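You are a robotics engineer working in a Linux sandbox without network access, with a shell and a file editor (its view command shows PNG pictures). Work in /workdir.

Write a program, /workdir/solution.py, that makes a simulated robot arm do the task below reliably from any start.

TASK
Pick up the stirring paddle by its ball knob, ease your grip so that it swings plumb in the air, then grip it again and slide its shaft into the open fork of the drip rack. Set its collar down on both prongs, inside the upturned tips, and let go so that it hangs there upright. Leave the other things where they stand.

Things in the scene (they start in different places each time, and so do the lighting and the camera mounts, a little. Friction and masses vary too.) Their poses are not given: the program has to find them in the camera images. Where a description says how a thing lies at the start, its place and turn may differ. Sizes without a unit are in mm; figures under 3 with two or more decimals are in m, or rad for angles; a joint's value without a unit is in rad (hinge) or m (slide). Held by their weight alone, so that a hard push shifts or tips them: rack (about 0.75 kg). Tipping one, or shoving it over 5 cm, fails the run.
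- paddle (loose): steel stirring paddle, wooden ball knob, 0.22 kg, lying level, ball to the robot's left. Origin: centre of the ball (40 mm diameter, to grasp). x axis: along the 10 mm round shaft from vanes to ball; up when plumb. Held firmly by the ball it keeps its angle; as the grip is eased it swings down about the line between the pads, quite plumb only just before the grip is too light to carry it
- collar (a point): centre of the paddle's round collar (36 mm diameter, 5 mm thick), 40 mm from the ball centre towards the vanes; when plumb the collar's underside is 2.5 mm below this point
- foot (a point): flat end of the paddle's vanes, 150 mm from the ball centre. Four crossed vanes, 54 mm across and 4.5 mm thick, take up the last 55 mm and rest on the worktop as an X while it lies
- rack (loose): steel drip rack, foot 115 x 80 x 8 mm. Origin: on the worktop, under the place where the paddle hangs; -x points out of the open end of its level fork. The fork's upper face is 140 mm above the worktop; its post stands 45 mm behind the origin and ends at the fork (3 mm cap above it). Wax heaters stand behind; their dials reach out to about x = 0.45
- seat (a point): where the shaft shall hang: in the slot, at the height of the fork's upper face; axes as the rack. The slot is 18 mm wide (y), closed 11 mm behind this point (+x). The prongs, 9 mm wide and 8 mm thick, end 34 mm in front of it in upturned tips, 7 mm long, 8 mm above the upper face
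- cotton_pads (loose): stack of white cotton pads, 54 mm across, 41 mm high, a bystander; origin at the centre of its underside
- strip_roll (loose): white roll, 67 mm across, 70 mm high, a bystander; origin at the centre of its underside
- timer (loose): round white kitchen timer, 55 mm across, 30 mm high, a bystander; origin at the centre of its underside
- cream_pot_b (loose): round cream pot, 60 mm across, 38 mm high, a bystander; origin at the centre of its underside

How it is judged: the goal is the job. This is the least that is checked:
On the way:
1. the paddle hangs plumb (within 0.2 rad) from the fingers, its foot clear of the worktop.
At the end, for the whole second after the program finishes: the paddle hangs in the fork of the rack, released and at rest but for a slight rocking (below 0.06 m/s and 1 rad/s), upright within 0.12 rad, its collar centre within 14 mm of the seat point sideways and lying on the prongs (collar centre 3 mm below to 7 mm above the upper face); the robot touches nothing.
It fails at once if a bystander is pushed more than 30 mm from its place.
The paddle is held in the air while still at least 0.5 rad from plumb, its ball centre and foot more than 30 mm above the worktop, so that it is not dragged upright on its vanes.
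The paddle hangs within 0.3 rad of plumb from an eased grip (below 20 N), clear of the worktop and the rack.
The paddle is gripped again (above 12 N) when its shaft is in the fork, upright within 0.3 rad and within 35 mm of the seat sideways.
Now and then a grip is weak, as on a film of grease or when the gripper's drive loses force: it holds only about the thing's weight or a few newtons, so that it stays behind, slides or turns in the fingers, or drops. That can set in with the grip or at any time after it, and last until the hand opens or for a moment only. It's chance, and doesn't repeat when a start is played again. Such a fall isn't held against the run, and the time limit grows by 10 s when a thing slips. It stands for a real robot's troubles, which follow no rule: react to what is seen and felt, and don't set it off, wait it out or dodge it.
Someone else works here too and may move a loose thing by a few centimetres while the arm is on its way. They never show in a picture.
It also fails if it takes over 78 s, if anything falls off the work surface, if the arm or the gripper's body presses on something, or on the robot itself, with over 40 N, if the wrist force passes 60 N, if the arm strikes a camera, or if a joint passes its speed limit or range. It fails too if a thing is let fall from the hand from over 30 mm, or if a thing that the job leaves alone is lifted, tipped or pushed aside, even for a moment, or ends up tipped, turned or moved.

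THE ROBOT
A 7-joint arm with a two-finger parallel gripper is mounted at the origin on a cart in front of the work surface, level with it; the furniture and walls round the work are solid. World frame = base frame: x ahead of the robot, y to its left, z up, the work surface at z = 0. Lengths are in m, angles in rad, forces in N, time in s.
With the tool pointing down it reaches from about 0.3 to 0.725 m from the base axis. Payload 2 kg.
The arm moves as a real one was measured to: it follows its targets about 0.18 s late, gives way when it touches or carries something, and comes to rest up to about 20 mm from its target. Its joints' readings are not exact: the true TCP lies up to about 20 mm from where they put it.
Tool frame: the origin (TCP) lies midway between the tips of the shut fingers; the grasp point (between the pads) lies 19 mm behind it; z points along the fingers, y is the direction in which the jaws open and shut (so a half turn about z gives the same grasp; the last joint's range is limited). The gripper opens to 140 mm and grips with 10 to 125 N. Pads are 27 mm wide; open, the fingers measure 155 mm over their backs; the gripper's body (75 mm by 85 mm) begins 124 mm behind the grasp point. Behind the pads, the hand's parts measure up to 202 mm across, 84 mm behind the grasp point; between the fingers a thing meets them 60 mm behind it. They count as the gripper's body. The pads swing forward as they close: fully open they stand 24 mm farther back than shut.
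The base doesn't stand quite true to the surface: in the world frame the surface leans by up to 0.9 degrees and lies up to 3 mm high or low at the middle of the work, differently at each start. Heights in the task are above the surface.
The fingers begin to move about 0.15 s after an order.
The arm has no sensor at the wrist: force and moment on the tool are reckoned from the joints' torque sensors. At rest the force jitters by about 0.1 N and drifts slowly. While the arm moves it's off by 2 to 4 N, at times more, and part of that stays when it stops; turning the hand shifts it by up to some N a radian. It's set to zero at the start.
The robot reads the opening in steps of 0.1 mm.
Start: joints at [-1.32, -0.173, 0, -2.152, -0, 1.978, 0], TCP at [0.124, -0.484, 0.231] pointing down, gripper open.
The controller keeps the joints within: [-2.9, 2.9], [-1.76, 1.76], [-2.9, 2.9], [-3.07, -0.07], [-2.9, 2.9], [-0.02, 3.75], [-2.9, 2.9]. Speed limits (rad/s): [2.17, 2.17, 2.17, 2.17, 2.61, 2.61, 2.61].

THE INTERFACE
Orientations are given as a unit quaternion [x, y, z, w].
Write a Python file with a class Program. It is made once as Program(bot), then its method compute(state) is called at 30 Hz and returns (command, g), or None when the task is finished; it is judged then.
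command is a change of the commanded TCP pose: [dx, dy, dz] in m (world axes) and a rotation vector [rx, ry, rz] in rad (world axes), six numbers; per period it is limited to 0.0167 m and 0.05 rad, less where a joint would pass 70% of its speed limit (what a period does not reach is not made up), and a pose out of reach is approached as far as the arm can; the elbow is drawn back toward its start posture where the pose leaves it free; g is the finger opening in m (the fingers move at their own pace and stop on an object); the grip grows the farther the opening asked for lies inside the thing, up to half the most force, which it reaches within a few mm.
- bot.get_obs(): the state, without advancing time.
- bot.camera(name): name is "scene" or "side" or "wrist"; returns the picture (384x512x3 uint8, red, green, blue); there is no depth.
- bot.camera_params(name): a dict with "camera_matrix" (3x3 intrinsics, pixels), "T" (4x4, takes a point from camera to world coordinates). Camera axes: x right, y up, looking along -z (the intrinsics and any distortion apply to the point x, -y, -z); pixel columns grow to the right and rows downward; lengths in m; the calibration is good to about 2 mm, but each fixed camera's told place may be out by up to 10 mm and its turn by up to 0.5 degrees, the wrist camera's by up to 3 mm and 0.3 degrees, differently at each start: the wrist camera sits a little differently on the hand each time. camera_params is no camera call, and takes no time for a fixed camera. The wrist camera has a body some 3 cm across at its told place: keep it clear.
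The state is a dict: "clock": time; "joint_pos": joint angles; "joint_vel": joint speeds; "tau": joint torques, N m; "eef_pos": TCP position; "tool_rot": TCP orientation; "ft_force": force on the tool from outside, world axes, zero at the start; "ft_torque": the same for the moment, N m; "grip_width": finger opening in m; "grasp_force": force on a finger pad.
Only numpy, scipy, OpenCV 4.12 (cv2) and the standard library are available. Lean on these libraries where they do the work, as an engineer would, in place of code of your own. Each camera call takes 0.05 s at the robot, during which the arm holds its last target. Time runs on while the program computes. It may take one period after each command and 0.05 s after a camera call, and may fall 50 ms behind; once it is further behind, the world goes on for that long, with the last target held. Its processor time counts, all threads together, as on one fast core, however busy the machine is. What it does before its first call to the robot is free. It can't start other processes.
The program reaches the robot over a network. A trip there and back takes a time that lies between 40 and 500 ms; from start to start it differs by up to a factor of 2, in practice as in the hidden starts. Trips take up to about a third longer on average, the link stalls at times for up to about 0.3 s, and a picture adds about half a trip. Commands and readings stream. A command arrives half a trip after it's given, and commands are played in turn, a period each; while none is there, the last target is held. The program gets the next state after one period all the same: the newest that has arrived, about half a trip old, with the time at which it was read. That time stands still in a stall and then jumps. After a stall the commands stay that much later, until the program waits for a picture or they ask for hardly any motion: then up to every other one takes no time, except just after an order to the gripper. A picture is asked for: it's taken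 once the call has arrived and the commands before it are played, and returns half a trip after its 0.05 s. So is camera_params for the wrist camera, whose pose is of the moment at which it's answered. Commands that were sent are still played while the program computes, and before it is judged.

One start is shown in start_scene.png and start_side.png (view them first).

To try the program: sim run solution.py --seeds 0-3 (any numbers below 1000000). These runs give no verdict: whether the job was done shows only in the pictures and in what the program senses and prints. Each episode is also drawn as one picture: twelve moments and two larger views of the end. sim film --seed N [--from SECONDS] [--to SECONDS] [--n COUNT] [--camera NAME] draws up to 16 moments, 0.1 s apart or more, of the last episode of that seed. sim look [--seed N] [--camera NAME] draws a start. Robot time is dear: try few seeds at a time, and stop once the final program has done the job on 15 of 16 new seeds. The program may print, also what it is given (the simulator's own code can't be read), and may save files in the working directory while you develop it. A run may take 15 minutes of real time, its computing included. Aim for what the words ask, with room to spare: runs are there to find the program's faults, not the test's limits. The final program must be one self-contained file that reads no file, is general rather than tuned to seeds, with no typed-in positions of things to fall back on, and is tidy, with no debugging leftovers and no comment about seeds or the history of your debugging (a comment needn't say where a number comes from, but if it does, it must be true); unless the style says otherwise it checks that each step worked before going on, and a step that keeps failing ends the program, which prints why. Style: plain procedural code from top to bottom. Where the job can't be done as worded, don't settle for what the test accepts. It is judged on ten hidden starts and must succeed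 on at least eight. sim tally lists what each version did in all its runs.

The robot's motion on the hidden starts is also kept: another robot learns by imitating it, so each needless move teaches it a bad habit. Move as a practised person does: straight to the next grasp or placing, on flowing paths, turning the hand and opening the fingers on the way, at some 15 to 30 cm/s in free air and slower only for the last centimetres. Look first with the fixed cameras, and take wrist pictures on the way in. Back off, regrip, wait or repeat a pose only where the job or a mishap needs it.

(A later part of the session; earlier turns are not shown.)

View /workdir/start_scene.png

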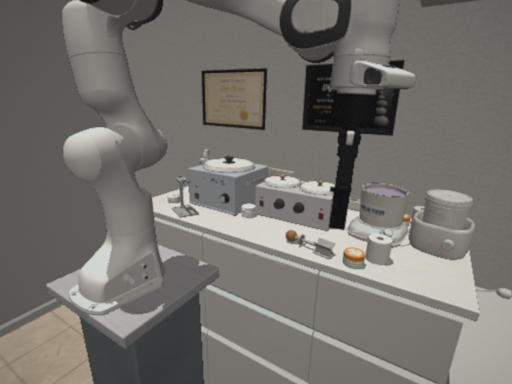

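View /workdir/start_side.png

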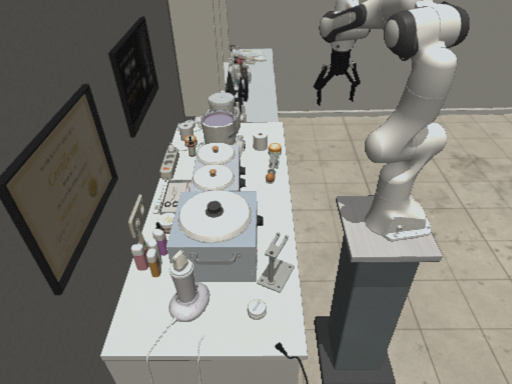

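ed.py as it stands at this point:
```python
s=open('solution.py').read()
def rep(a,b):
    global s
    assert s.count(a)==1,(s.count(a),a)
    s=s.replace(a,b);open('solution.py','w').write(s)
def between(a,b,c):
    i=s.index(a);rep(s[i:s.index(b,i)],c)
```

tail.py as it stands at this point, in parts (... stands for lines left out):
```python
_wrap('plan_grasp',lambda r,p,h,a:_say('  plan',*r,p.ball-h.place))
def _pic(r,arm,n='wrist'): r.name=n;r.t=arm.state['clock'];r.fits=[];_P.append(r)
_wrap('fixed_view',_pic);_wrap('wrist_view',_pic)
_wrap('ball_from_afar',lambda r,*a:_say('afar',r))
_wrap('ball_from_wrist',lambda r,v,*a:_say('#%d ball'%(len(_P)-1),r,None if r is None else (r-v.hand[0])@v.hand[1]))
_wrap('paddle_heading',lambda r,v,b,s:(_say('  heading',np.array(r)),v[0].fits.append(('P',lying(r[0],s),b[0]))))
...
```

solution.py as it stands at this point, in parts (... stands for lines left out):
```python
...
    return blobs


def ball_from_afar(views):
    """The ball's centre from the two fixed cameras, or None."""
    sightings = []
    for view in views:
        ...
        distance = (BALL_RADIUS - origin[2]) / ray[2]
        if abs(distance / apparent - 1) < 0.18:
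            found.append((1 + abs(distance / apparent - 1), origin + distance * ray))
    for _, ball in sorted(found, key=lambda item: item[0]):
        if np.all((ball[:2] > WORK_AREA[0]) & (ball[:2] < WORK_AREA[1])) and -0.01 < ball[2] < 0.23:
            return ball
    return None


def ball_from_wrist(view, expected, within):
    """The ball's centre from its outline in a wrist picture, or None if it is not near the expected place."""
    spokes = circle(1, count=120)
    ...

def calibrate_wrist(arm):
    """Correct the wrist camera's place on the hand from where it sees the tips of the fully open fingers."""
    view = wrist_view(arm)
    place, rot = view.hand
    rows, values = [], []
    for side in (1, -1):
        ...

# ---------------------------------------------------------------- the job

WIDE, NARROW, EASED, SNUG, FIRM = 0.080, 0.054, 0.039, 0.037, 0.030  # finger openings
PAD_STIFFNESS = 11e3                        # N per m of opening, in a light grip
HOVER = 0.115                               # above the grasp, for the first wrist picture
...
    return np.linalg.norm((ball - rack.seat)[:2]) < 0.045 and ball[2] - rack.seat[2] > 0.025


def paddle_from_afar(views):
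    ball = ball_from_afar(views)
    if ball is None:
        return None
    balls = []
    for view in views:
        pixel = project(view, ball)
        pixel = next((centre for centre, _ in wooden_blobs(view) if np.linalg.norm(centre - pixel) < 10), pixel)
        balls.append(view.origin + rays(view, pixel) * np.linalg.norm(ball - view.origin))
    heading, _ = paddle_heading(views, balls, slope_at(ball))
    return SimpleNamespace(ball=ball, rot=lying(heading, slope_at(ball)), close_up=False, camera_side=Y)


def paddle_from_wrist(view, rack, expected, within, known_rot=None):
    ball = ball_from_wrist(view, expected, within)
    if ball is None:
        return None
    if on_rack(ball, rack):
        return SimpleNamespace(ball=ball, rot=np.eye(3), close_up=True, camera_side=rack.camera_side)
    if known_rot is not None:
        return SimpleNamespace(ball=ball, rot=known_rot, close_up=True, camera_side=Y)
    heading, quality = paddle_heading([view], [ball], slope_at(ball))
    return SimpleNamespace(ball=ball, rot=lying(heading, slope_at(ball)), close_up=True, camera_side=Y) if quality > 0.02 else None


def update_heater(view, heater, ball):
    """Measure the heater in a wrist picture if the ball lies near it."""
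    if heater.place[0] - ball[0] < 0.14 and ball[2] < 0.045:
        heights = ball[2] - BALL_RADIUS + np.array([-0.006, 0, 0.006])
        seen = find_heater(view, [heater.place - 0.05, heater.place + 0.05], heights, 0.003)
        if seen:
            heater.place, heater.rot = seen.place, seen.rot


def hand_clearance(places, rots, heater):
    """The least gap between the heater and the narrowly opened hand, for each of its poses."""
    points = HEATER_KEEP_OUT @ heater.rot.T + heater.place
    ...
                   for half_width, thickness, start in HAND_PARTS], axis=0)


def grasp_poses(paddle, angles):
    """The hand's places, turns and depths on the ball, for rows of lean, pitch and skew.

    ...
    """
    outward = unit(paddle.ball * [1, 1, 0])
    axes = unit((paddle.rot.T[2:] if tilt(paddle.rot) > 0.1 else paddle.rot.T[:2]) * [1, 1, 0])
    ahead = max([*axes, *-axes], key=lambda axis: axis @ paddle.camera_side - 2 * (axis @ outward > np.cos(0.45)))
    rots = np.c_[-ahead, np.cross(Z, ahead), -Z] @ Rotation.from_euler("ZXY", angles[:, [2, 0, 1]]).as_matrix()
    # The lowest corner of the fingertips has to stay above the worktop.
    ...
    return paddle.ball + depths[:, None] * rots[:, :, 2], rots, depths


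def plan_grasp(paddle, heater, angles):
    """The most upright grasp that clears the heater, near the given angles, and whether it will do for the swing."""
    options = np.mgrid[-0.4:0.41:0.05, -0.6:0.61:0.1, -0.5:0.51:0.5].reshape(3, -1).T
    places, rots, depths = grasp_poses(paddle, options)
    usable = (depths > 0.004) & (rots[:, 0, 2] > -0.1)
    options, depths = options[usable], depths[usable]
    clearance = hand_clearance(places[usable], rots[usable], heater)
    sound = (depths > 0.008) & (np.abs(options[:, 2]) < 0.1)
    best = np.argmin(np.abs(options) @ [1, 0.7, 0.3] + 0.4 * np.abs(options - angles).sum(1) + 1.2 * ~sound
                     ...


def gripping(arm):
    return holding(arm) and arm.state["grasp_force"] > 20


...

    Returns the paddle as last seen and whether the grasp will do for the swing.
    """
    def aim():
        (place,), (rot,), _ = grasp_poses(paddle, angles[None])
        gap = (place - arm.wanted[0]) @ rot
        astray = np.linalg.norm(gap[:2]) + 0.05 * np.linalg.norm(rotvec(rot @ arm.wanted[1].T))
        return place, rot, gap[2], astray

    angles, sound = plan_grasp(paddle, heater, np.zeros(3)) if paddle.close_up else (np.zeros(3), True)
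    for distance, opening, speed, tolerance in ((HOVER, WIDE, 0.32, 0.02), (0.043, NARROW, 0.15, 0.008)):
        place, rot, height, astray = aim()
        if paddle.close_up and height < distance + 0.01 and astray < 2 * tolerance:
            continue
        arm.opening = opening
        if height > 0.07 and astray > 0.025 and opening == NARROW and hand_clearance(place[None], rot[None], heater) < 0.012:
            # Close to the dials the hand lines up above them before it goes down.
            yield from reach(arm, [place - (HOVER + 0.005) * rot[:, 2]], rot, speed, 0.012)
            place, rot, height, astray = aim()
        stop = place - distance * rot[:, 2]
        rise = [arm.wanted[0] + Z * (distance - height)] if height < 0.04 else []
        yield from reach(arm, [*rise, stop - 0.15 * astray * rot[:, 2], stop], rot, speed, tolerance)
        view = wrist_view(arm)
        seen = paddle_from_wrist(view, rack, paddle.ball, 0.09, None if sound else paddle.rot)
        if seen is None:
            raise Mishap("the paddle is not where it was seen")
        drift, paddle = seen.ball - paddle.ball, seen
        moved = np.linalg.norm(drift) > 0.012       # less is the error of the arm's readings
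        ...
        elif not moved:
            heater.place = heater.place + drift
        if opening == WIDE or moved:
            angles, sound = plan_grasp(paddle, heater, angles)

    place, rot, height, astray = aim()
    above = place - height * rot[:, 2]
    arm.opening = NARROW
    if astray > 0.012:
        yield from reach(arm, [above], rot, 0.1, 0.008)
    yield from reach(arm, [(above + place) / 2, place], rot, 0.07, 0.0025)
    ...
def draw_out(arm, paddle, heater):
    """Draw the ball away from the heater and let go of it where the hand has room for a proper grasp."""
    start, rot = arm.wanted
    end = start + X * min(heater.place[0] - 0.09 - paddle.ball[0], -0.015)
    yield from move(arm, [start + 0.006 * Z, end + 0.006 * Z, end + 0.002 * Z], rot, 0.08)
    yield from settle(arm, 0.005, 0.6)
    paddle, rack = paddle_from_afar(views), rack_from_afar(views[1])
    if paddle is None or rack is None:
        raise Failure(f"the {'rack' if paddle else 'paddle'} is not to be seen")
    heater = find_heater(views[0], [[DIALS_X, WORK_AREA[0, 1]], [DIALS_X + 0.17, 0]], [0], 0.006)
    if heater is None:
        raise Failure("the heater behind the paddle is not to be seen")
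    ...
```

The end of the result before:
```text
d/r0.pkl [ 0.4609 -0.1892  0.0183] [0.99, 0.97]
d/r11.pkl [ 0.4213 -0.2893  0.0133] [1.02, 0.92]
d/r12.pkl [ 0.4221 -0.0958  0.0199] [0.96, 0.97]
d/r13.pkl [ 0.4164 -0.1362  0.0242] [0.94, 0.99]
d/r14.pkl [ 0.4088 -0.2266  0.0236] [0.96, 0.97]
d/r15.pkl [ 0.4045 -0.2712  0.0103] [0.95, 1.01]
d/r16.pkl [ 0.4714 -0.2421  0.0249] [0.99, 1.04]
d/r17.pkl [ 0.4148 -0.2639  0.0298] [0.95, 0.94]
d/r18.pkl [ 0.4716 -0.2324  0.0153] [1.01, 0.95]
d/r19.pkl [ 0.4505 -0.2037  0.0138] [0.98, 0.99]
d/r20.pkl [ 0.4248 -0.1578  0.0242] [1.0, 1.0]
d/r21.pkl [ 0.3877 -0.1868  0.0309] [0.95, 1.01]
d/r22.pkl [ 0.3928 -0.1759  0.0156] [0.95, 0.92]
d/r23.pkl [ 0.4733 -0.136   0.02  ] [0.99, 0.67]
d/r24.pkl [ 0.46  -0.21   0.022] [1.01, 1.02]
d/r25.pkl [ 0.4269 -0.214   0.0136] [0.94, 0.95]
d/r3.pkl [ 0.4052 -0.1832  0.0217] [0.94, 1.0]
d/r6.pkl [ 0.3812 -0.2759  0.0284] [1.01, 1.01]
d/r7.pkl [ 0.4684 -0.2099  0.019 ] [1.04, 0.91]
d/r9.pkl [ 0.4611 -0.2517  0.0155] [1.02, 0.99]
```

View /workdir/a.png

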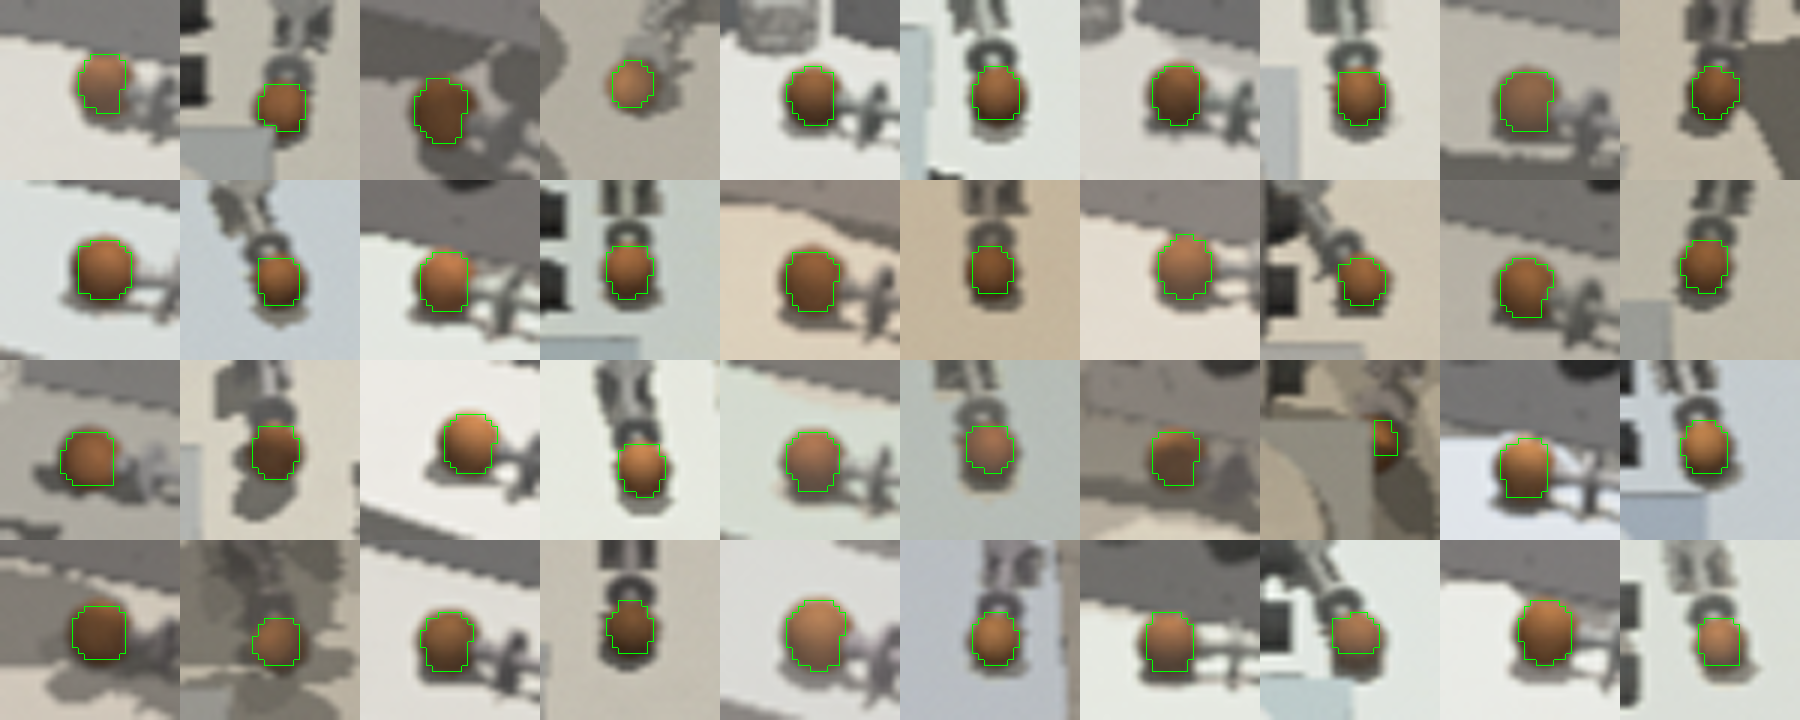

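```bash
cd /workdir; python3 - <<'E'
from ed import *
rep('''def ball_from_afar(views):
    """The ball's centre from the two fixed cameras, or None."""''','''def balls_from_afar(views):
    """The places where the two fixed cameras show something like the ball."""''')
between("    for _, ball in sorted(found","def ball_from_wrist",'''    balls = []
    for _, ball in sorted(found, key=lambda item: item[0]):
        inside = np.all((ball[:2] > WORK_AREA[0]) & (ball[:2] < WORK_AREA[1])) and -0.01 < ball[2] < 0.23
        if inside and all(np.linalg.norm(ball - other) > 0.06 for other in balls):
            balls.append(ball)
    return balls


''')
between("def paddle_from_afar","def update_heater",'''def paddle_from_afar(views):
    """The paddle in the fixed cameras' pictures, or None."""
    paddle, best = None, 0.05
    for ball in balls_from_afar(views):
        sightings = []
        for view in views:
            pixel = project(view, ball)
            pixel = next((centre for centre, _ in wooden_blobs(view) if np.linalg.norm(centre - pixel) < 10), pixel)
            sightings.append(view.origin + rays(view, pixel) * np.linalg.norm(ball - view.origin))
        heading, quality = paddle_heading(views, sightings, slope_at(ball))
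        if quality > best:
            paddle, best = SimpleNamespace(ball=ball, rot=lying(heading, slope_at(ball)), close_up=False), quality
    return paddle


def paddle_from_wrist(view, rack, expected, within, rot=None):
    """The paddle in a wrist picture, or None. Its turn is measured unless it is given or it hangs on the rack."""
    ball = ball_from_wrist(view, expected, within)
    if ball is None:
        return None
    if on_rack(ball, rack):
        rot = np.eye(3)
    if rot is None:
        heading, quality = paddle_heading([view], [ball], slope_at(ball))
        if quality < 0.02:
            return None
        rot = lying(heading, slope_at(ball))
    return SimpleNamespace(ball=ball, rot=rot, close_up=True)


''')
rep("            heater.place, heater.rot = seen.place, seen.rot\n",'''            # Its range is best told by the worktop, which it shares with the ball.
            sight = seen.place - view.origin
            heater.place, heater.rot = view.origin + sight * (heights[1] - view.origin[2]) / sight[2], seen.rot
''')
between("def hand_clearance","    local = ",'''def obstacles(heater, rack):
    """Points on the twin heater, on the rack and along the row of heaters behind the rack."""
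    row = np.reshape(np.meshgrid(DIALS_X + 0.01, np.arange(0.03, 0.3, 0.02), [0.08, 0.16]), (3, -1)).T
    return np.vstack([HEATER_KEEP_OUT @ heater.rot.T + heater.place,
                      RACK_WITH_POST[::6, :3] @ turn(Z * rack.yaw).T + rack.seat, row])


def hand_clearance(places, rots, points):
    """The least gap between the points and the narrowly opened hand, for each of its poses."""
''')
rep("def grasp_poses(paddle, angles):","def grasp_poses(paddle, rack, angles):")
rep("    ahead = max([*axes, *-axes], key=lambda axis: axis @ paddle.camera_side","    camera_side = rack.camera_side if on_rack(paddle.ball, rack) else Y\n    ahead = max([*axes, *-axes], key=lambda axis: axis @ camera_side")
rep("def plan_grasp(paddle, heater, angles):","def plan_grasp(paddle, rack, heater, angles):")
rep('''clears the heater, near the given angles, and whether it will do for the swing."""
''','''has room, near the given angles, and whether it will do for the swing."""
    if tilt(paddle.rot) < 0.1:
        return np.zeros(3), True
''')
rep("grasp_poses(paddle, options)","grasp_poses(paddle, rack, options)");rep("grasp_poses(paddle, angles[None])","grasp_poses(paddle, rack, angles[None])")
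rep("rots[usable], heater)","rots[usable], obstacles(heater, rack))")
rep("plan_grasp(paddle, heater, angles)","plan_grasp(paddle, rack, heater, angles)")
between("    def aim():","        view = wrist_view(arm)\n        seen",'''    def aim():
        """The grasp pose, and how far the hand is above it, beside its line and turned from it."""
        (place,), (rot,), _ = grasp_poses(paddle, rack, angles[None])
        gap = (place - arm.wanted[0]) @ rot
        return place, rot, gap[2], np.linalg.norm(gap[:2]), np.linalg.norm(rotvec(rot @ arm.wanted[1].T))

    angles, sound = np.zeros(3), True
    if paddle.close_up or np.linalg.norm((paddle.ball - rack.seat)[:2]) < 0.15:
        angles, sound = plan_grasp(paddle, rack, heater, angles)
    for distance, opening, speed, tolerance in ((HOVER, WIDE, 0.32, 0.02), (0.043, NARROW, 0.15, 0.008)):
        place, rot, height, aside, turned = aim()
        if paddle.close_up and height < distance + 0.01 and aside + 0.02 * turned < 2 * tolerance:
            continue
        arm.opening = opening
        tight = hand_clearance(place[None], rot[None], obstacles(heater, rack))[0] < 0.012
        if tight and opening == NARROW and height > 0.07 and aside + 0.05 * turned > 0.025:
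            # Close to the dials the hand lines up above them before it goes down.
            yield from reach(arm, [place - HOVER * rot[:, 2]], rot, speed, 0.012)
            aside = 0
        stop = place - distance * rot[:, 2]
        rise = [arm.wanted[0] + Z * (distance - height)] if height < 0.04 else []
        yield from reach(arm, [*rise, stop - 0.15 * aside * rot[:, 2], stop], rot, speed, tolerance)
''')
rep("    place, rot, height, astray = aim()\n    above","    place, rot, height, aside, turned = aim()\n    above");rep("if astray > 0.012:","if aside + 0.05 * turned > 0.012:")
rep("heater.place[0] - 0.09 -","heater.place[0] - 0.105 -");rep("0.039, 0.037, 0.030","0.039, 0.0367, 0.030");rep('arm.state["grasp_force"] > 20','arm.state["grasp_force"] > 15')
rep("    heater = find_heater(views[0], [[DIALS_X, WORK_AREA[0, 1]], [DIALS_X + 0.17, 0]], [0], 0.006)","    right_rear = [[DIALS_X, WORK_AREA[0, 1]], [DIALS_X + 0.17, 0]]\n    heater = find_heater(views[0], right_rear, [0], 0.006)")
E
sed -i "s/'ball_from_afar'/'balls_from_afar'/" tail.py; awk 'length>120{print FILENAME": "FNR}' solution.py; sed -n '/^# -* arm/,$p' solution.py
```

```text
# ---------------------------------------------------------------- arm
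# Whatever takes time is a generator that yields one command per period.

LINKS = [(0, 0.333, 0), (0, 0, -1), (0, 0.316, 1), (0.0825, 0, 1),
         (-0.0825, 0.384, -1), (0, 0, 1), (0.088, 0, 1)]        # length, offset, quarter turns of twist
STICTION = np.array([2.5, 4.5, 3.6, 7, 3.6, 15, 9]) * 1e-3      # most that a joint's target leads to overcome friction
LEAD_GAIN = np.array([1.5, 2.8, 2.8, 3, 4.4, 2.6, 5])           # per second
MOST_BIAS = np.repeat([0.03, 0.2], 3)
JOINT_SPEED = 1.3                                               # the controller drops what goes much beyond this


class Mishap(Exception):
    """A step did not work; the hand may open and try again."""


class Failure(Exception):
    """The job cannot go on."""


def jacobian(state):
    place, rot, columns = np.zeros(3), np.eye(3), []
    for (length, offset, quarters), angle in zip(LINKS, state["joint_pos"]):
        rot = rot @ turn(X * quarters * np.pi / 2)
        place = place + rot @ [length, 0, offset]
        rot = rot @ turn(Z * angle)
        columns.append(np.r_[np.cross(rot[:, 2], state["eef_pos"] - place), rot[:, 2]])
    return np.transpose(columns)


def hand_pose(state):
    return np.array(state["eef_pos"]), Rotation.from_quat(state["tool_rot"]).as_matrix()


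def twist(start, end):
    return np.r_[end[0] - start[0], rotvec(end[1] @ start[1].T)]


def shifted(pose, step):
    return pose[0] + step[:3], turn(step[3:]) @ pose[1]


def connect(bot):
    state = bot.get_obs()
    pose = hand_pose(state)
    cameras = {name: bot.camera_params(name) for name in ("scene", "side", "wrist")}
    mount = pose[1].T @ (np.array(cameras["wrist"]["T"])[:3] - np.outer(pose[0], [0, 0, 0, 1]))
    return SimpleNamespace(bot=bot, state=state, cameras=cameras, mount=mount, opening=state["grip_width"],
                           wanted=pose, sent=pose, history=[(state["clock"], pose)],
                           lead=np.zeros(7), bias=np.zeros(6))


def steer(arm, pose, yielding=False):
    """One command that takes the hand along the wanted poses in spite of joint friction and load.

    Each joint's target leads by up to its stiction in the direction it has to go, and a slow
    integrator removes the rest. A yielding hand does not insist on its height.
    """
    now = arm.state["clock"]
    actual = hand_pose(arm.state)
    errors = [twist(actual, next((p for t, p in reversed(arm.history) if t <= now - lag), arm.history[0][1]))
              for lag in (0.17, 0.37, 0.48)]
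    error, travel = np.mean(errors, axis=0), errors[0] - errors[2]
    error[:3] -= travel[:3] * (travel[:3] @ error[:3]) / (travel[:3] @ travel[:3] + 0.0011 ** 2)
    error /= 1 + (np.linalg.norm(travel[:3]) / 0.035) ** 2 + (np.linalg.norm(travel[3:]) / 0.04) ** 2
    error[2] *= not yielding
    error *= np.clip(now - arm.history[-1][0], 0, 2 * DT)
    jac = jacobian(arm.state)
    inverse = np.linalg.pinv(jac)
    stuck = 1 / (1 + (np.array(arm.state["joint_vel"]) / 0.02) ** 2)
    arm.lead = np.clip(arm.lead + 3.2 * inverse @ twist(arm.wanted, pose) + LEAD_GAIN * stuck * (inverse @ error),
                       -STICTION, STICTION)
    arm.bias = np.clip(arm.bias + np.repeat([1.75, 0.65], 3) * error, -MOST_BIAS, MOST_BIAS)
    command = twist(arm.sent, shifted(pose, jac @ arm.lead + arm.bias))
    command /= max(1, np.linalg.norm(command[:3]) / 0.015, np.linalg.norm(command[3:]) / 0.045,
                   np.abs(inverse @ command).max() / (JOINT_SPEED * DT))
    arm.wanted, arm.sent = pose, shifted(arm.sent, command)
    arm.history = arm.history[-40:] + [(now, pose)]
    return command


def move(arm, points, rot, speed, watch=None):
    """A smooth curve to the last point, drawn towards the ones before it. Stops when watch() is true."""
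    start, start_rot = arm.wanted
    curve = BPoly(np.array([start, *points])[:, None], [0, 1])(np.linspace(0, 1, 60))
    lengths = np.r_[0, np.cumsum(np.linalg.norm(np.diff(curve, axis=0), axis=1))]
    swing = rotvec(rot @ start_rot.T)
    joint_way = np.abs(np.linalg.pinv(jacobian(arm.state)) @ np.r_[points[-1] - start, swing]).max()
    duration = max(1.5 * lengths[-1] / speed, np.sqrt(5 * lengths[-1]), 1.5 * np.linalg.norm(swing),
                   2.1 * joint_way / JOINT_SPEED, 0.2)
    for u in np.linspace(0, 1, round(duration / DT) + 1)[1:]:
        share = u * u * (3 - 2 * u)
        place = np.array([np.interp(share * lengths[-1], lengths, axis) for axis in curve.T])
        yield steer(arm, (place, turn(share * swing) @ start_rot))
        if watch and watch():
            return False
    return True


def settle(arm, tolerance, timeout=2.0, watch=None):
    """Wait for the lagging hand to arrive."""
    for _ in range(round(timeout / DT)):
        if np.linalg.norm(arm.wanted[0] - arm.state["eef_pos"]) < tolerance or (watch and watch()):
            return
        yield steer(arm, arm.wanted)


def work_fingers(arm, opening, duration, wait, done=None):
    """Change the opening evenly and wait for the fingers to follow. The arm's target rests while they press."""
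    openings = np.linspace(arm.opening, opening, round(duration / DT) + 2)[1:]
    for period in range(len(openings) + round(wait / DT)):
        if period < len(openings):
            arm.opening = openings[period]
        elif done and done():
            return
        yield np.zeros(6) if arm.state["grasp_force"] > 1 else steer(arm, arm.wanted)


def fixed_view(arm, name):
    camera = arm.cameras[name]
    return make_view(arm.bot.camera(name), np.array(camera["camera_matrix"]), np.array(camera["T"]), 0.1)


def wrist_view(arm):
    """A wrist picture; its attribute hand is the hand's pose at the moment it was taken."""
    image = arm.bot.camera("wrist")
    arm.state = arm.bot.get_obs()
    hand = shifted(hand_pose(arm.state), -0.06 * jacobian(arm.state) @ arm.state["joint_vel"])
    view = make_view(image, np.array(arm.cameras["wrist"]["camera_matrix"]),
                     hand[1] @ arm.mount + np.outer(hand[0], [0, 0, 0, 1]), 14)
    view.hand = hand
    return view


def calibrate_wrist(arm):
    """Correct the wrist camera's place on the hand from where it sees the tips of the fully open fingers."""
    view = wrist_view(arm)
    place, rot = view.hand
    rows, values = [], []
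    for side in (1, -1):
        corner = place + rot @ [-PAD_HALF_WIDTH, side * 0.070, -0.0245]
        u, v = project(view, corner).round().astype(int) - 14
        ys, xs = np.nonzero(view.black[v:v + 28, u:u + 29])
        if len(ys) == 0:
            return
        pixel = [u + side * ((side * xs[ys < ys.min() + 4]).max() + 0.5), v + ys.min() - 0.5]
        rows.append(np.cross(np.eye(3), rays(view, pixel)))
        values.append(rows[-1] @ (corner - view.origin))
    shift = np.linalg.lstsq(np.vstack(rows), np.hstack(values), rcond=None)[0] @ rot
    if np.abs(shift).max() < 0.005:
        arm.mount[:, 3] += shift


# ---------------------------------------------------------------- the job

WIDE, NARROW, EASED, SNUG, FIRM = 0.080, 0.054, 0.039, 0.0367, 0.030  # finger openings
PAD_STIFFNESS = 11e3                        # N per m of opening, in a light grip
HOVER = 0.115                               # above the grasp, for the first wrist picture
LANE_X = DIALS_X - 0.045                    # the hanging vanes pass the dials along this line
FOOT_CLEARANCE = 0.021                      # while the paddle swings and is carried
ENTRY_LIFT = 0.020                          # collar above the prongs while it passes their tips
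SEAT_MARGIN = 0.002                         # midway between the tips and the closed end of the slot
EASED_FORCES = (3.8, 3.0, 2.5, 2.2)         # tried in turn until the paddle hangs plumb
ATTEMPTS = 6
# Pad, finger and knuckle: half width, thickness outside the opening, distance behind the TCP.
HAND_PARTS = [(PAD_HALF_WIDTH, 0.0075, 0), (0.0145, 0.016, 0.045), (0.018, 0.030, 0.072)]


def tilt(rot):
    return np.arccos(np.clip(rot[2, 2], -1, 1))


def slope_at(ball):
    """The slope of a paddle that has its foot on the worktop and its ball at this height."""
    if ball[2] > 0.13:
        return np.pi / 2
    return np.arcsin((ball[2] - BALL_RADIUS) / PADDLE_LENGTH) if ball[2] > 0.045 else 0.0


def on_rack(ball, rack):
    return np.linalg.norm((ball - rack.seat)[:2]) < 0.045 and ball[2] - rack.seat[2] > 0.025


def paddle_from_afar(views):
    """The paddle in the fixed cameras' pictures, or None."""
    paddle, best = None, 0.05
    for ball in balls_from_afar(views):
        sightings = []
        for view in views:
            pixel = project(view, ball)
            pixel = next((centre for centre, _ in wooden_blobs(view) if np.linalg.norm(centre - pixel) < 10), pixel)
            sightings.append(view.origin + rays(view, pixel) * np.linalg.norm(ball - view.origin))
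        heading, quality = paddle_heading(views, sightings, slope_at(ball))
        if quality > best:
            paddle, best = SimpleNamespace(ball=ball, rot=lying(heading, slope_at(ball)), close_up=False), quality
    return paddle


def paddle_from_wrist(view, rack, expected, within, rot=None):
    """The paddle in a wrist picture, or None. Its turn is measured unless it is given or it hangs on the rack."""
    ball = ball_from_wrist(view, expected, within)
    if ball is None:
        return None
    if on_rack(ball, rack):
        rot = np.eye(3)
    if rot is None:
        heading, quality = paddle_heading([view], [ball], slope_at(ball))
        if quality < 0.02:
            return None
        rot = lying(heading, slope_at(ball))
    return SimpleNamespace(ball=ball, rot=rot, close_up=True)


def update_heater(view, heater, ball):
    """Measure the heater in a wrist picture if the ball lies near it."""
    if heater.place[0] - ball[0] < 0.14 and ball[2] < 0.045:
        heights = ball[2] - BALL_RADIUS + np.array([-0.006, 0, 0.006])
        seen = find_heater(view, [heater.place - 0.05, heater.place + 0.05], heights, 0.003)
        if seen:
            # Its range is best told by the worktop, which it shares with the ball.
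            sight = seen.place - view.origin
            heater.place, heater.rot = view.origin + sight * (heights[1] - view.origin[2]) / sight[2], seen.rot


def obstacles(heater, rack):
    """Points on the twin heater, on the rack and along the row of heaters behind the rack."""
    row = np.reshape(np.meshgrid(DIALS_X + 0.01, np.arange(0.03, 0.3, 0.02), [0.08, 0.16]), (3, -1)).T
    return np.vstack([HEATER_KEEP_OUT @ heater.rot.T + heater.place,
                      RACK_WITH_POST[::6, :3] @ turn(Z * rack.yaw).T + rack.seat, row])


def hand_clearance(places, rots, points):
    """The least gap between the points and the narrowly opened hand, for each of its poses."""
    local = np.float32(points - places[:, None]) @ np.float32(rots)
    wide, across, behind = np.abs(local[..., 0]), np.abs(local[..., 1]), -local[..., 2]
    return np.min([np.maximum(np.maximum(wide - half_width, across - NARROW / 2 - thickness), start - behind).min(1)
                   for half_width, thickness, start in HAND_PARTS], axis=0)


def grasp_poses(paddle, rack, angles):
    """The hand's places, turns and depths on the ball, for rows of lean, pitch and skew.

    The hand leans about the shaft and pitches about the line between the pads. Skew turns that
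    line out of square with the shaft. The camera goes as far to the left as the last joint allows.
    """
    outward = unit(paddle.ball * [1, 1, 0])
    axes = unit((paddle.rot.T[2:] if tilt(paddle.rot) > 0.1 else paddle.rot.T[:2]) * [1, 1, 0])
    camera_side = rack.camera_side if on_rack(paddle.ball, rack) else Y
    ahead = max([*axes, *-axes], key=lambda axis: axis @ camera_side - 2 * (axis @ outward > np.cos(0.45)))
    rots = np.c_[-ahead, np.cross(Z, ahead), -Z] @ Rotation.from_euler("ZXY", angles[:, [2, 0, 1]]).as_matrix()
    # The lowest corner of the fingertips has to stay above the worktop.
    room = BALL_RADIUS - 0.003 - np.abs(rots[:, 2, :2]) @ [PAD_HALF_WIDTH, NARROW / 2 + HAND_PARTS[0][1]]
    depths = np.minimum(0.015, room / -rots[:, 2, 2])
    return paddle.ball + depths[:, None] * rots[:, :, 2], rots, depths


def plan_grasp(paddle, rack, heater, angles):
    """The most upright grasp that has room, near the given angles, and whether it will do for the swing."""
    if tilt(paddle.rot) < 0.1:
        return np.zeros(3), True
    options = np.mgrid[-0.4:0.41:0.05, -0.6:0.61:0.1, -0.5:0.51:0.5].reshape(3, -1).T
    places, rots, depths = grasp_poses(paddle, rack, options)
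    usable = (depths > 0.004) & (rots[:, 0, 2] > -0.1)
    options, depths = options[usable], depths[usable]
    clearance = hand_clearance(places[usable], rots[usable], obstacles(heater, rack))
    sound = (depths > 0.008) & (np.abs(options[:, 2]) < 0.1)
    best = np.argmin(np.abs(options) @ [1, 0.7, 0.3] + 0.4 * np.abs(options - angles).sum(1) + 1.2 * ~sound
                     + 35 * np.maximum(0.014 - clearance, 0) + 500 * np.maximum(0.0065 - clearance, 0))
    return options[best], sound[best]


def holding(arm):
    return FIRM + 0.003 < arm.state["grip_width"] < 2 * BALL_RADIUS + 0.003 and arm.state["grasp_force"] > 0.4


def gripping(arm):
    return holding(arm) and arm.state["grasp_force"] > 15


def reach(arm, points, rot, speed, tolerance):
    """Move the empty hand and wait for it to arrive; back away if it meets something."""
    def blocked():
        return np.linalg.norm(arm.state["ft_force"] - force) > 11

    force, bias = np.array(arm.state["ft_force"]), arm.bias
    if (yield from move(arm, points, rot, speed, blocked)):
        yield from settle(arm, tolerance, 1.2, blocked)
    place, rot = hand_pose(arm.state)
    if blocked() and np.linalg.norm(points[-1] - place) > 0.004:
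        arm.wanted, arm.bias, arm.history = (place, rot), bias, [(arm.state["clock"], (place, rot))]
        yield from move(arm, [place - 0.05 * rot[:, 2]], rot, 0.15)
        raise Mishap("the hand met something on its way to the ball")


def grasp(arm, paddle, rack, heater):
    """Go in on the ball, looking twice on the way, and close on it.

    Returns the paddle as last seen and whether the grasp will do for the swing.
    """
    def aim():
        """The grasp pose, and how far the hand is above it, beside its line and turned from it."""
        (place,), (rot,), _ = grasp_poses(paddle, rack, angles[None])
        gap = (place - arm.wanted[0]) @ rot
        return place, rot, gap[2], np.linalg.norm(gap[:2]), np.linalg.norm(rotvec(rot @ arm.wanted[1].T))

    angles, sound = np.zeros(3), True
    if paddle.close_up or np.linalg.norm((paddle.ball - rack.seat)[:2]) < 0.15:
        angles, sound = plan_grasp(paddle, rack, heater, angles)
    for distance, opening, speed, tolerance in ((HOVER, WIDE, 0.32, 0.02), (0.043, NARROW, 0.15, 0.008)):
        place, rot, height, aside, turned = aim()
        if paddle.close_up and height < distance + 0.01 and aside + 0.02 * turned < 2 * tolerance:
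            continue
        arm.opening = opening
        tight = hand_clearance(place[None], rot[None], obstacles(heater, rack))[0] < 0.012
        if tight and opening == NARROW and height > 0.07 and aside + 0.05 * turned > 0.025:
            # Close to the dials the hand lines up above them before it goes down.
            yield from reach(arm, [place - HOVER * rot[:, 2]], rot, speed, 0.012)
            aside = 0
        stop = place - distance * rot[:, 2]
        rise = [arm.wanted[0] + Z * (distance - height)] if height < 0.04 else []
        yield from reach(arm, [*rise, stop - 0.15 * aside * rot[:, 2], stop], rot, speed, tolerance)
        view = wrist_view(arm)
        seen = paddle_from_wrist(view, rack, paddle.ball, 0.09, None if sound else paddle.rot)
        if seen is None:
            raise Mishap("the paddle is not where it was seen")
        drift, paddle = seen.ball - paddle.ball, seen
        moved = np.linalg.norm(drift) > 0.012       # less is the error of the arm's readings
        if opening == WIDE:
            update_heater(view, heater, paddle.ball)
        elif not moved:
            heater.place = heater.place + drift
        if opening == WIDE or moved:
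            angles, sound = plan_grasp(paddle, rack, heater, angles)

    place, rot, height, aside, turned = aim()
    above = place - height * rot[:, 2]
    arm.opening = NARROW
    if aside + 0.05 * turned > 0.012:
        yield from reach(arm, [above], rot, 0.1, 0.008)
    yield from reach(arm, [(above + place) / 2, place], rot, 0.07, 0.0025)
    # A hard grip would squeeze the ball out from between the very tips of the fingers.
    opening, force = (FIRM, 30) if sound else (EASED - 0.001, 5)
    yield from work_fingers(arm, opening, 0.45, 1.0, lambda: holding(arm) and arm.state["grasp_force"] > force)
    if not holding(arm) or arm.state["grasp_force"] <= force:
        raise Mishap("the fingers have no grip on the ball")
    return paddle, sound


def draw_out(arm, paddle, heater):
    """Draw the ball away from the heater and let go of it where the hand has room for a proper grasp."""
    start, rot = arm.wanted
    end = start + X * min(heater.place[0] - 0.105 - paddle.ball[0], -0.015)
    yield from move(arm, [start + 0.006 * Z, end + 0.006 * Z, end + 0.002 * Z], rot, 0.08)
    yield from settle(arm, 0.005, 0.6)


def look_at_held(arm, held):
    """Update where the ball is, in the world and in the hand. Returns the picture."""
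    view = wrist_view(arm)
    place, rot = view.hand
    ball = ball_from_wrist(view, place + rot @ held.offset, 0.025) if holding(arm) else None
    if ball is None:
        raise Mishap("the paddle is not in the fingers")
    held.ball, held.offset, held.rot = ball, (ball - place) @ rot, rot @ held.turn
    return view


def look_at_swing(arm, held, most=np.pi):
    """Update how the paddle is turned too. Returns the angle it still has to swing to hang plumb."""
    view = look_at_held(arm, held)
    pad_line = view.hand[1][:, 1]
    left = np.arctan2(np.cross(held.rot[:, 2], Z) @ pad_line, held.rot[2, 2])
    swings = np.arange(np.clip(left, -most, 0) - 0.09, np.clip(left, 0, most) + 0.1, 0.03)
    seen, quality = paddle_in_hand(view, held.ball, held.rot, pad_line, swings)
    if quality > 0.015:     # otherwise the ball hides the vanes
        held.rot, held.turn = seen, view.hand[1].T @ seen
    return abs(np.arctan2(np.cross(held.rot[:, 2], Z) @ pad_line, held.rot[2, 2]))


def upright_hand(paddle_turn, camera_side):
    """The hand's turn that holds the paddle plumb, its vanes at their narrowest beside the heaters."""
    return min((turn(Z * k * np.pi / 2) @ paddle_turn.T for k in range(4)), key=lambda rot: rot[:, 0] @ camera_side)


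def lift(arm, paddle, held, heater):
    """Raise the paddle a little and see that it has come along at its angle. If not, put it back.

    Whatever lies under the dials is first brought out from there.
    """
    start, rot = arm.wanted
    shaft = (np.linspace(paddle.ball, paddle.ball - PADDLE_LENGTH * paddle.rot[:, 2]) - heater.place) @ heater.rot
    overlap = DIAL_LENGTH + 0.036 - shaft[np.abs(shaft[:, 0]) < DIAL_SPACING / 2 + 0.045, 2]
    aside = -X * overlap.max(initial=0)
    yield from move(arm, [start + 0.006 * Z] + [start + 0.008 * Z + aside] * 3 + [start + 0.06 * Z + aside], rot,
                    0.12 if aside.any() else 0.2, lambda: not holding(arm))
    yield from settle(arm, 0.025)
    look_at_swing(arm, held, most=0.45)
    if held.rot[2, 2] - paddle.rot[2, 2] > 0.2 or not gripping(arm):
        yield from move(arm, [paddle.ball + aside + 0.002 * Z - rot @ held.offset], rot, 0.12)
        yield from settle(arm, 0.004, 0.7)
        raise Mishap("the grip was too weak to keep the paddle level")


def swing_plumb(arm, held):
    """Ease the grip step by step until the paddle hangs plumb or its ball begins to slide, then grip again.

    A picture returns only after the orders before it are played, so the force read after it is fresh.
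    """
    height = held.offset[2]
    arm.opening = arm.state["grip_width"] + 0.001
    yield from work_fingers(arm, EASED, 1.0, 0.2)
    for eased in EASED_FORCES:
        left = look_at_swing(arm, held)
        force = arm.state["grasp_force"]
        if (left < 0.065 and force < 15) or held.offset[2] - height > 0.004:
            break
        yield from work_fingers(arm, arm.opening + max(force - eased, 0) / PAD_STIFFNESS, 0.1, 0.25)
    yield from work_fingers(arm, SNUG, 0.4, 0.2)
    look_at_swing(arm, held)


def stand_down(arm, held, worktop):
    """Lower the hanging paddle onto its foot so that it can be gripped afresh."""
    if holding(arm):
        place, rot = arm.wanted
        height = worktop + PADDLE_LENGTH - 0.002 - (rot @ held.offset)[2]
        yield from move(arm, [np.r_[place[:2], height]], rot, 0.08)
        yield from settle(arm, 0.003, 0.7)


def at_fork(held, rack, before, above):
    """The hand's place that holds the plumb paddle's collar this far in front of the seat and above it."""
    ball = rack.seat - before * turn(Z * rack.yaw) @ X + (COLLAR_UNDERSIDE + above) * Z
    return ball - upright_hand(held.turn, rack.camera_side) @ held.offset


def carry_to_rack(arm, paddle, held, rack, heater):
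    """Lift the paddle, let it swing plumb and bring it in front of the fork."""
    standing = tilt(paddle.rot) < 0.1
    worktop = paddle.ball[2] - (PADDLE_LENGTH if standing else BALL_RADIUS + PADDLE_LENGTH * paddle.rot[2, 2])
    if not standing:
        yield from lift(arm, paddle, held, heater)
    rot = upright_hand(Rotation.align_vectors([-Z], [held.turn[:, 2]])[0].as_matrix() @ held.turn, Y)
    spot = np.array([LANE_X, min(paddle.ball[1] + 0.03, rack.seat[1] - (0.1 if standing else 0.24)),
                     worktop + PADDLE_LENGTH + FOOT_CLEARANCE]) - rot @ held.offset
    yield from move(arm, [np.r_[(2 * arm.wanted[0][:2] + spot[:2]) / 3, spot[2]], spot], rot, 0.25,
                    lambda: not holding(arm))
    yield from settle(arm, 0.006)
    if not gripping(arm):
        yield from stand_down(arm, held, worktop)
        raise Mishap("the grip gave way while lifting")
    height = held.offset[2]
    yield from swing_plumb(arm, held)
    if tilt(held.rot) > 0.17 or held.offset[2] > max(height + 0.004, -0.005) or not gripping(arm):
        yield from stand_down(arm, held, worktop)
        raise Mishap("the paddle is not plumb in a firm grip after its swing")

    place = at_fork(held, rack, 0.095, ENTRY_LIFT)
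    place[0] = min(place[0], LANE_X + 0.015)
    if not (yield from move(arm, [np.array([LANE_X, max(place[1] - 0.05, spot[1]), spot[2]]), place],
                            upright_hand(held.turn, rack.camera_side), 0.28, lambda: not gripping(arm))):
        yield from stand_down(arm, held, worktop)
        raise Mishap("the grip gave way while carrying")
    yield from settle(arm, 0.015)


def collar_offset(arm, held, rack):
    """From the seat to the collar's underside, in the rack's axes."""
    return (arm.state["eef_pos"] - at_fork(held, rack, 0, 0)) @ turn(Z * rack.yaw)


def approach_fork(arm, held, rack):
    """Bring the shaft to the mouth of the fork.

    Ball and fork are measured in the same picture, so the errors of arm and camera mount cancel.
    """
    for _ in range(5):
        close_up = rack_from_wrist(look_at_held(arm, held), rack)
        seen = close_up or rack_from_afar(fixed_view(arm, "side"))
        if seen is None:
            raise Failure("the rack is no longer to be seen")
        rack.seat, rack.yaw = seen.seat, seen.yaw
        ahead, aside, above = collar_offset(arm, held, rack)
        if close_up and ahead > -0.072 and abs(aside) < 0.007 and abs(above - ENTRY_LIFT) < 0.007:
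            return
        mouth = 0.055 if close_up else 0.085
        yield from move(arm, [at_fork(held, rack, mouth + np.clip((-ahead - mouth) / 3, 0, 0.02), ENTRY_LIFT),
                              at_fork(held, rack, mouth, ENTRY_LIFT)], upright_hand(held.turn, rack.camera_side), 0.09)
        yield from settle(arm, 0.005, 1.0)
    raise Failure("the shaft could not be brought to the mouth of the fork")


def slide_in(arm, held, rack):
    """Slide along the slot, the collar passing over the tips, only as fast as the shaft stays centred."""
    axis = turn(Z * rack.yaw) @ X
    end = at_fork(held, rack, SEAT_MARGIN, ENTRY_LIFT)
    place, rot = arm.wanted
    left, speed = (end - place) @ axis, 0.0
    stray = place - (end - left * axis)
    for _ in range(round(10 / DT)):
        if left <= 0 or not holding(arm):
            return
        ahead, aside, _ = collar_offset(arm, held, rack)
        allowed = 0.0012 + 0.2 * max(-ahead - 0.04, 0)
        speed += 0.3 * (0.03 * np.clip(2 - abs(aside) / allowed, 0, 1) - speed)
        left -= DT * min(speed, 0.008 + 3 * left)
        stray *= 0.6
        yield steer(arm, (end - left * axis + stray, rot))
    raise Failure("the shaft could not be kept in the middle of the slot")


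def set_down(arm, held, rack):
    """Lower the collar until the prongs are felt to bear it."""
    yield from settle(arm, 0.004)
    look_at_held(arm, held)
    if np.linalg.norm(collar_offset(arm, held, rack)[:2]) > 0.012:
        raise Failure("the shaft did not reach the seat")
    start, rot = arm.wanted
    end = at_fork(held, rack, SEAT_MARGIN, 0)
    loads = [arm.state["ft_force"][2]]
    height = start[2] - end[2]
    while height > -0.022:
        height -= DT * np.clip(2 * height, 0.014, 0.028)
        place = np.r_[0.85 * arm.wanted[0][:2] + 0.15 * end[:2], end[2] + height]
        yield steer(arm, (place, rot), yielding=True)
        if arm.state["eef_pos"][2] - end[2] > 0.007:
            loads.append(arm.state["ft_force"][2])
        elif not gripping(arm):
            raise Mishap("the grip gave way in the fork")
        elif arm.state["ft_force"][2] - np.median(loads[-10:]) > 3.5:
            return
    raise Failure("the collar did not land on the prongs")


def let_go(arm, rack):
    """Open, rise clear of the ball and see that the paddle hangs."""
    place, rot = arm.wanted
    arm.opening = arm.state["grip_width"]
    for period in range(1, round(2 / DT)):
        arm.opening = min(arm.opening + 0.002, NARROW)
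        yield steer(arm, (place + min(0.0005 * period, 0.003) * Z, rot), yielding=True)
        if arm.state["grip_width"] > 2 * BALL_RADIUS + 0.003:
            break
    else:
        raise Failure("the fingers did not open")
    yield from work_fingers(arm, NARROW + 0.004, 0, 0.1)
    yield from move(arm, [place + 0.065 * Z], rot, 0.15)
    yield from settle(arm, 0.012)
    ball = ball_from_wrist(wrist_view(arm), rack.seat + COLLAR_UNDERSIDE * Z, 0.016)
    if ball is None or np.linalg.norm((ball - rack.seat)[:2]) > 0.012:
        raise Mishap("the paddle does not hang at the seat")


def hang_up(arm, paddle, rack, heater):
    """Everything from the closed grasp to the hanging paddle."""
    place, rot = hand_pose(arm.state)
    held = SimpleNamespace(offset=(paddle.ball - place) @ rot, turn=rot.T @ paddle.rot)
    if on_rack(paddle.ball, rack):
        yield from move(arm, [place + 0.012 * Z, at_fork(held, rack, SEAT_MARGIN, ENTRY_LIFT)], rot, 0.04)
    else:
        yield from carry_to_rack(arm, paddle, held, rack, heater)
        yield from approach_fork(arm, held, rack)
        yield from slide_in(arm, held, rack)
    yield from set_down(arm, held, rack)
    yield from let_go(arm, rack)


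def do_job(arm):
    calibrate_wrist(arm)
    views = [fixed_view(arm, "scene"), fixed_view(arm, "side")]
    paddle, rack = paddle_from_afar(views), rack_from_afar(views[1])
    if paddle is None or rack is None:
        raise Failure(f"the {'rack' if paddle else 'paddle'} is not to be seen")
    right_rear = [[DIALS_X, WORK_AREA[0, 1]], [DIALS_X + 0.17, 0]]
    heater = find_heater(views[0], right_rear, [0], 0.006)
    if heater is None:
        raise Failure("the heater behind the paddle is not to be seen")
    # Where the rack leaves no room for a finger beside the heaters, the fingers go along the slot.
    rack.camera_side = -X if rack.seat[0] > DIALS_X - 0.02 else Y
    for _ in range(ATTEMPTS):
        try:
            paddle, sound = yield from grasp(arm, paddle, rack, heater)
            if sound:
                yield from hang_up(arm, paddle, rack, heater)
                print("The paddle hangs in the rack.")
                return
            yield from draw_out(arm, paddle, heater)
        except Mishap as mishap:
            print("Mishap:", mishap)
        yield from work_fingers(arm, NARROW, 0.2, 0.6)
        paddle = (paddle_from_wrist(wrist_view(arm), rack, arm.state["eef_pos"], 0.3)
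                  or paddle_from_afar([fixed_view(arm, "scene"), fixed_view(arm, "side")]))
        if paddle is None:
            raise Failure("the paddle is no longer to be seen")
    raise Failure(f"no success in {ATTEMPTS} attempts")


class Program:
    def __init__(self, bot):
        cv2.setNumThreads(0)
        self.arm = connect(bot)
        self.steps = do_job(self.arm)

    def compute(self, state):
        self.arm.state = state
        try:
            return next(self.steps), float(self.arm.opening)
        except Failure as failure:
            print("Stopped:", failure)
        except StopIteration:
            pass
        return None
```

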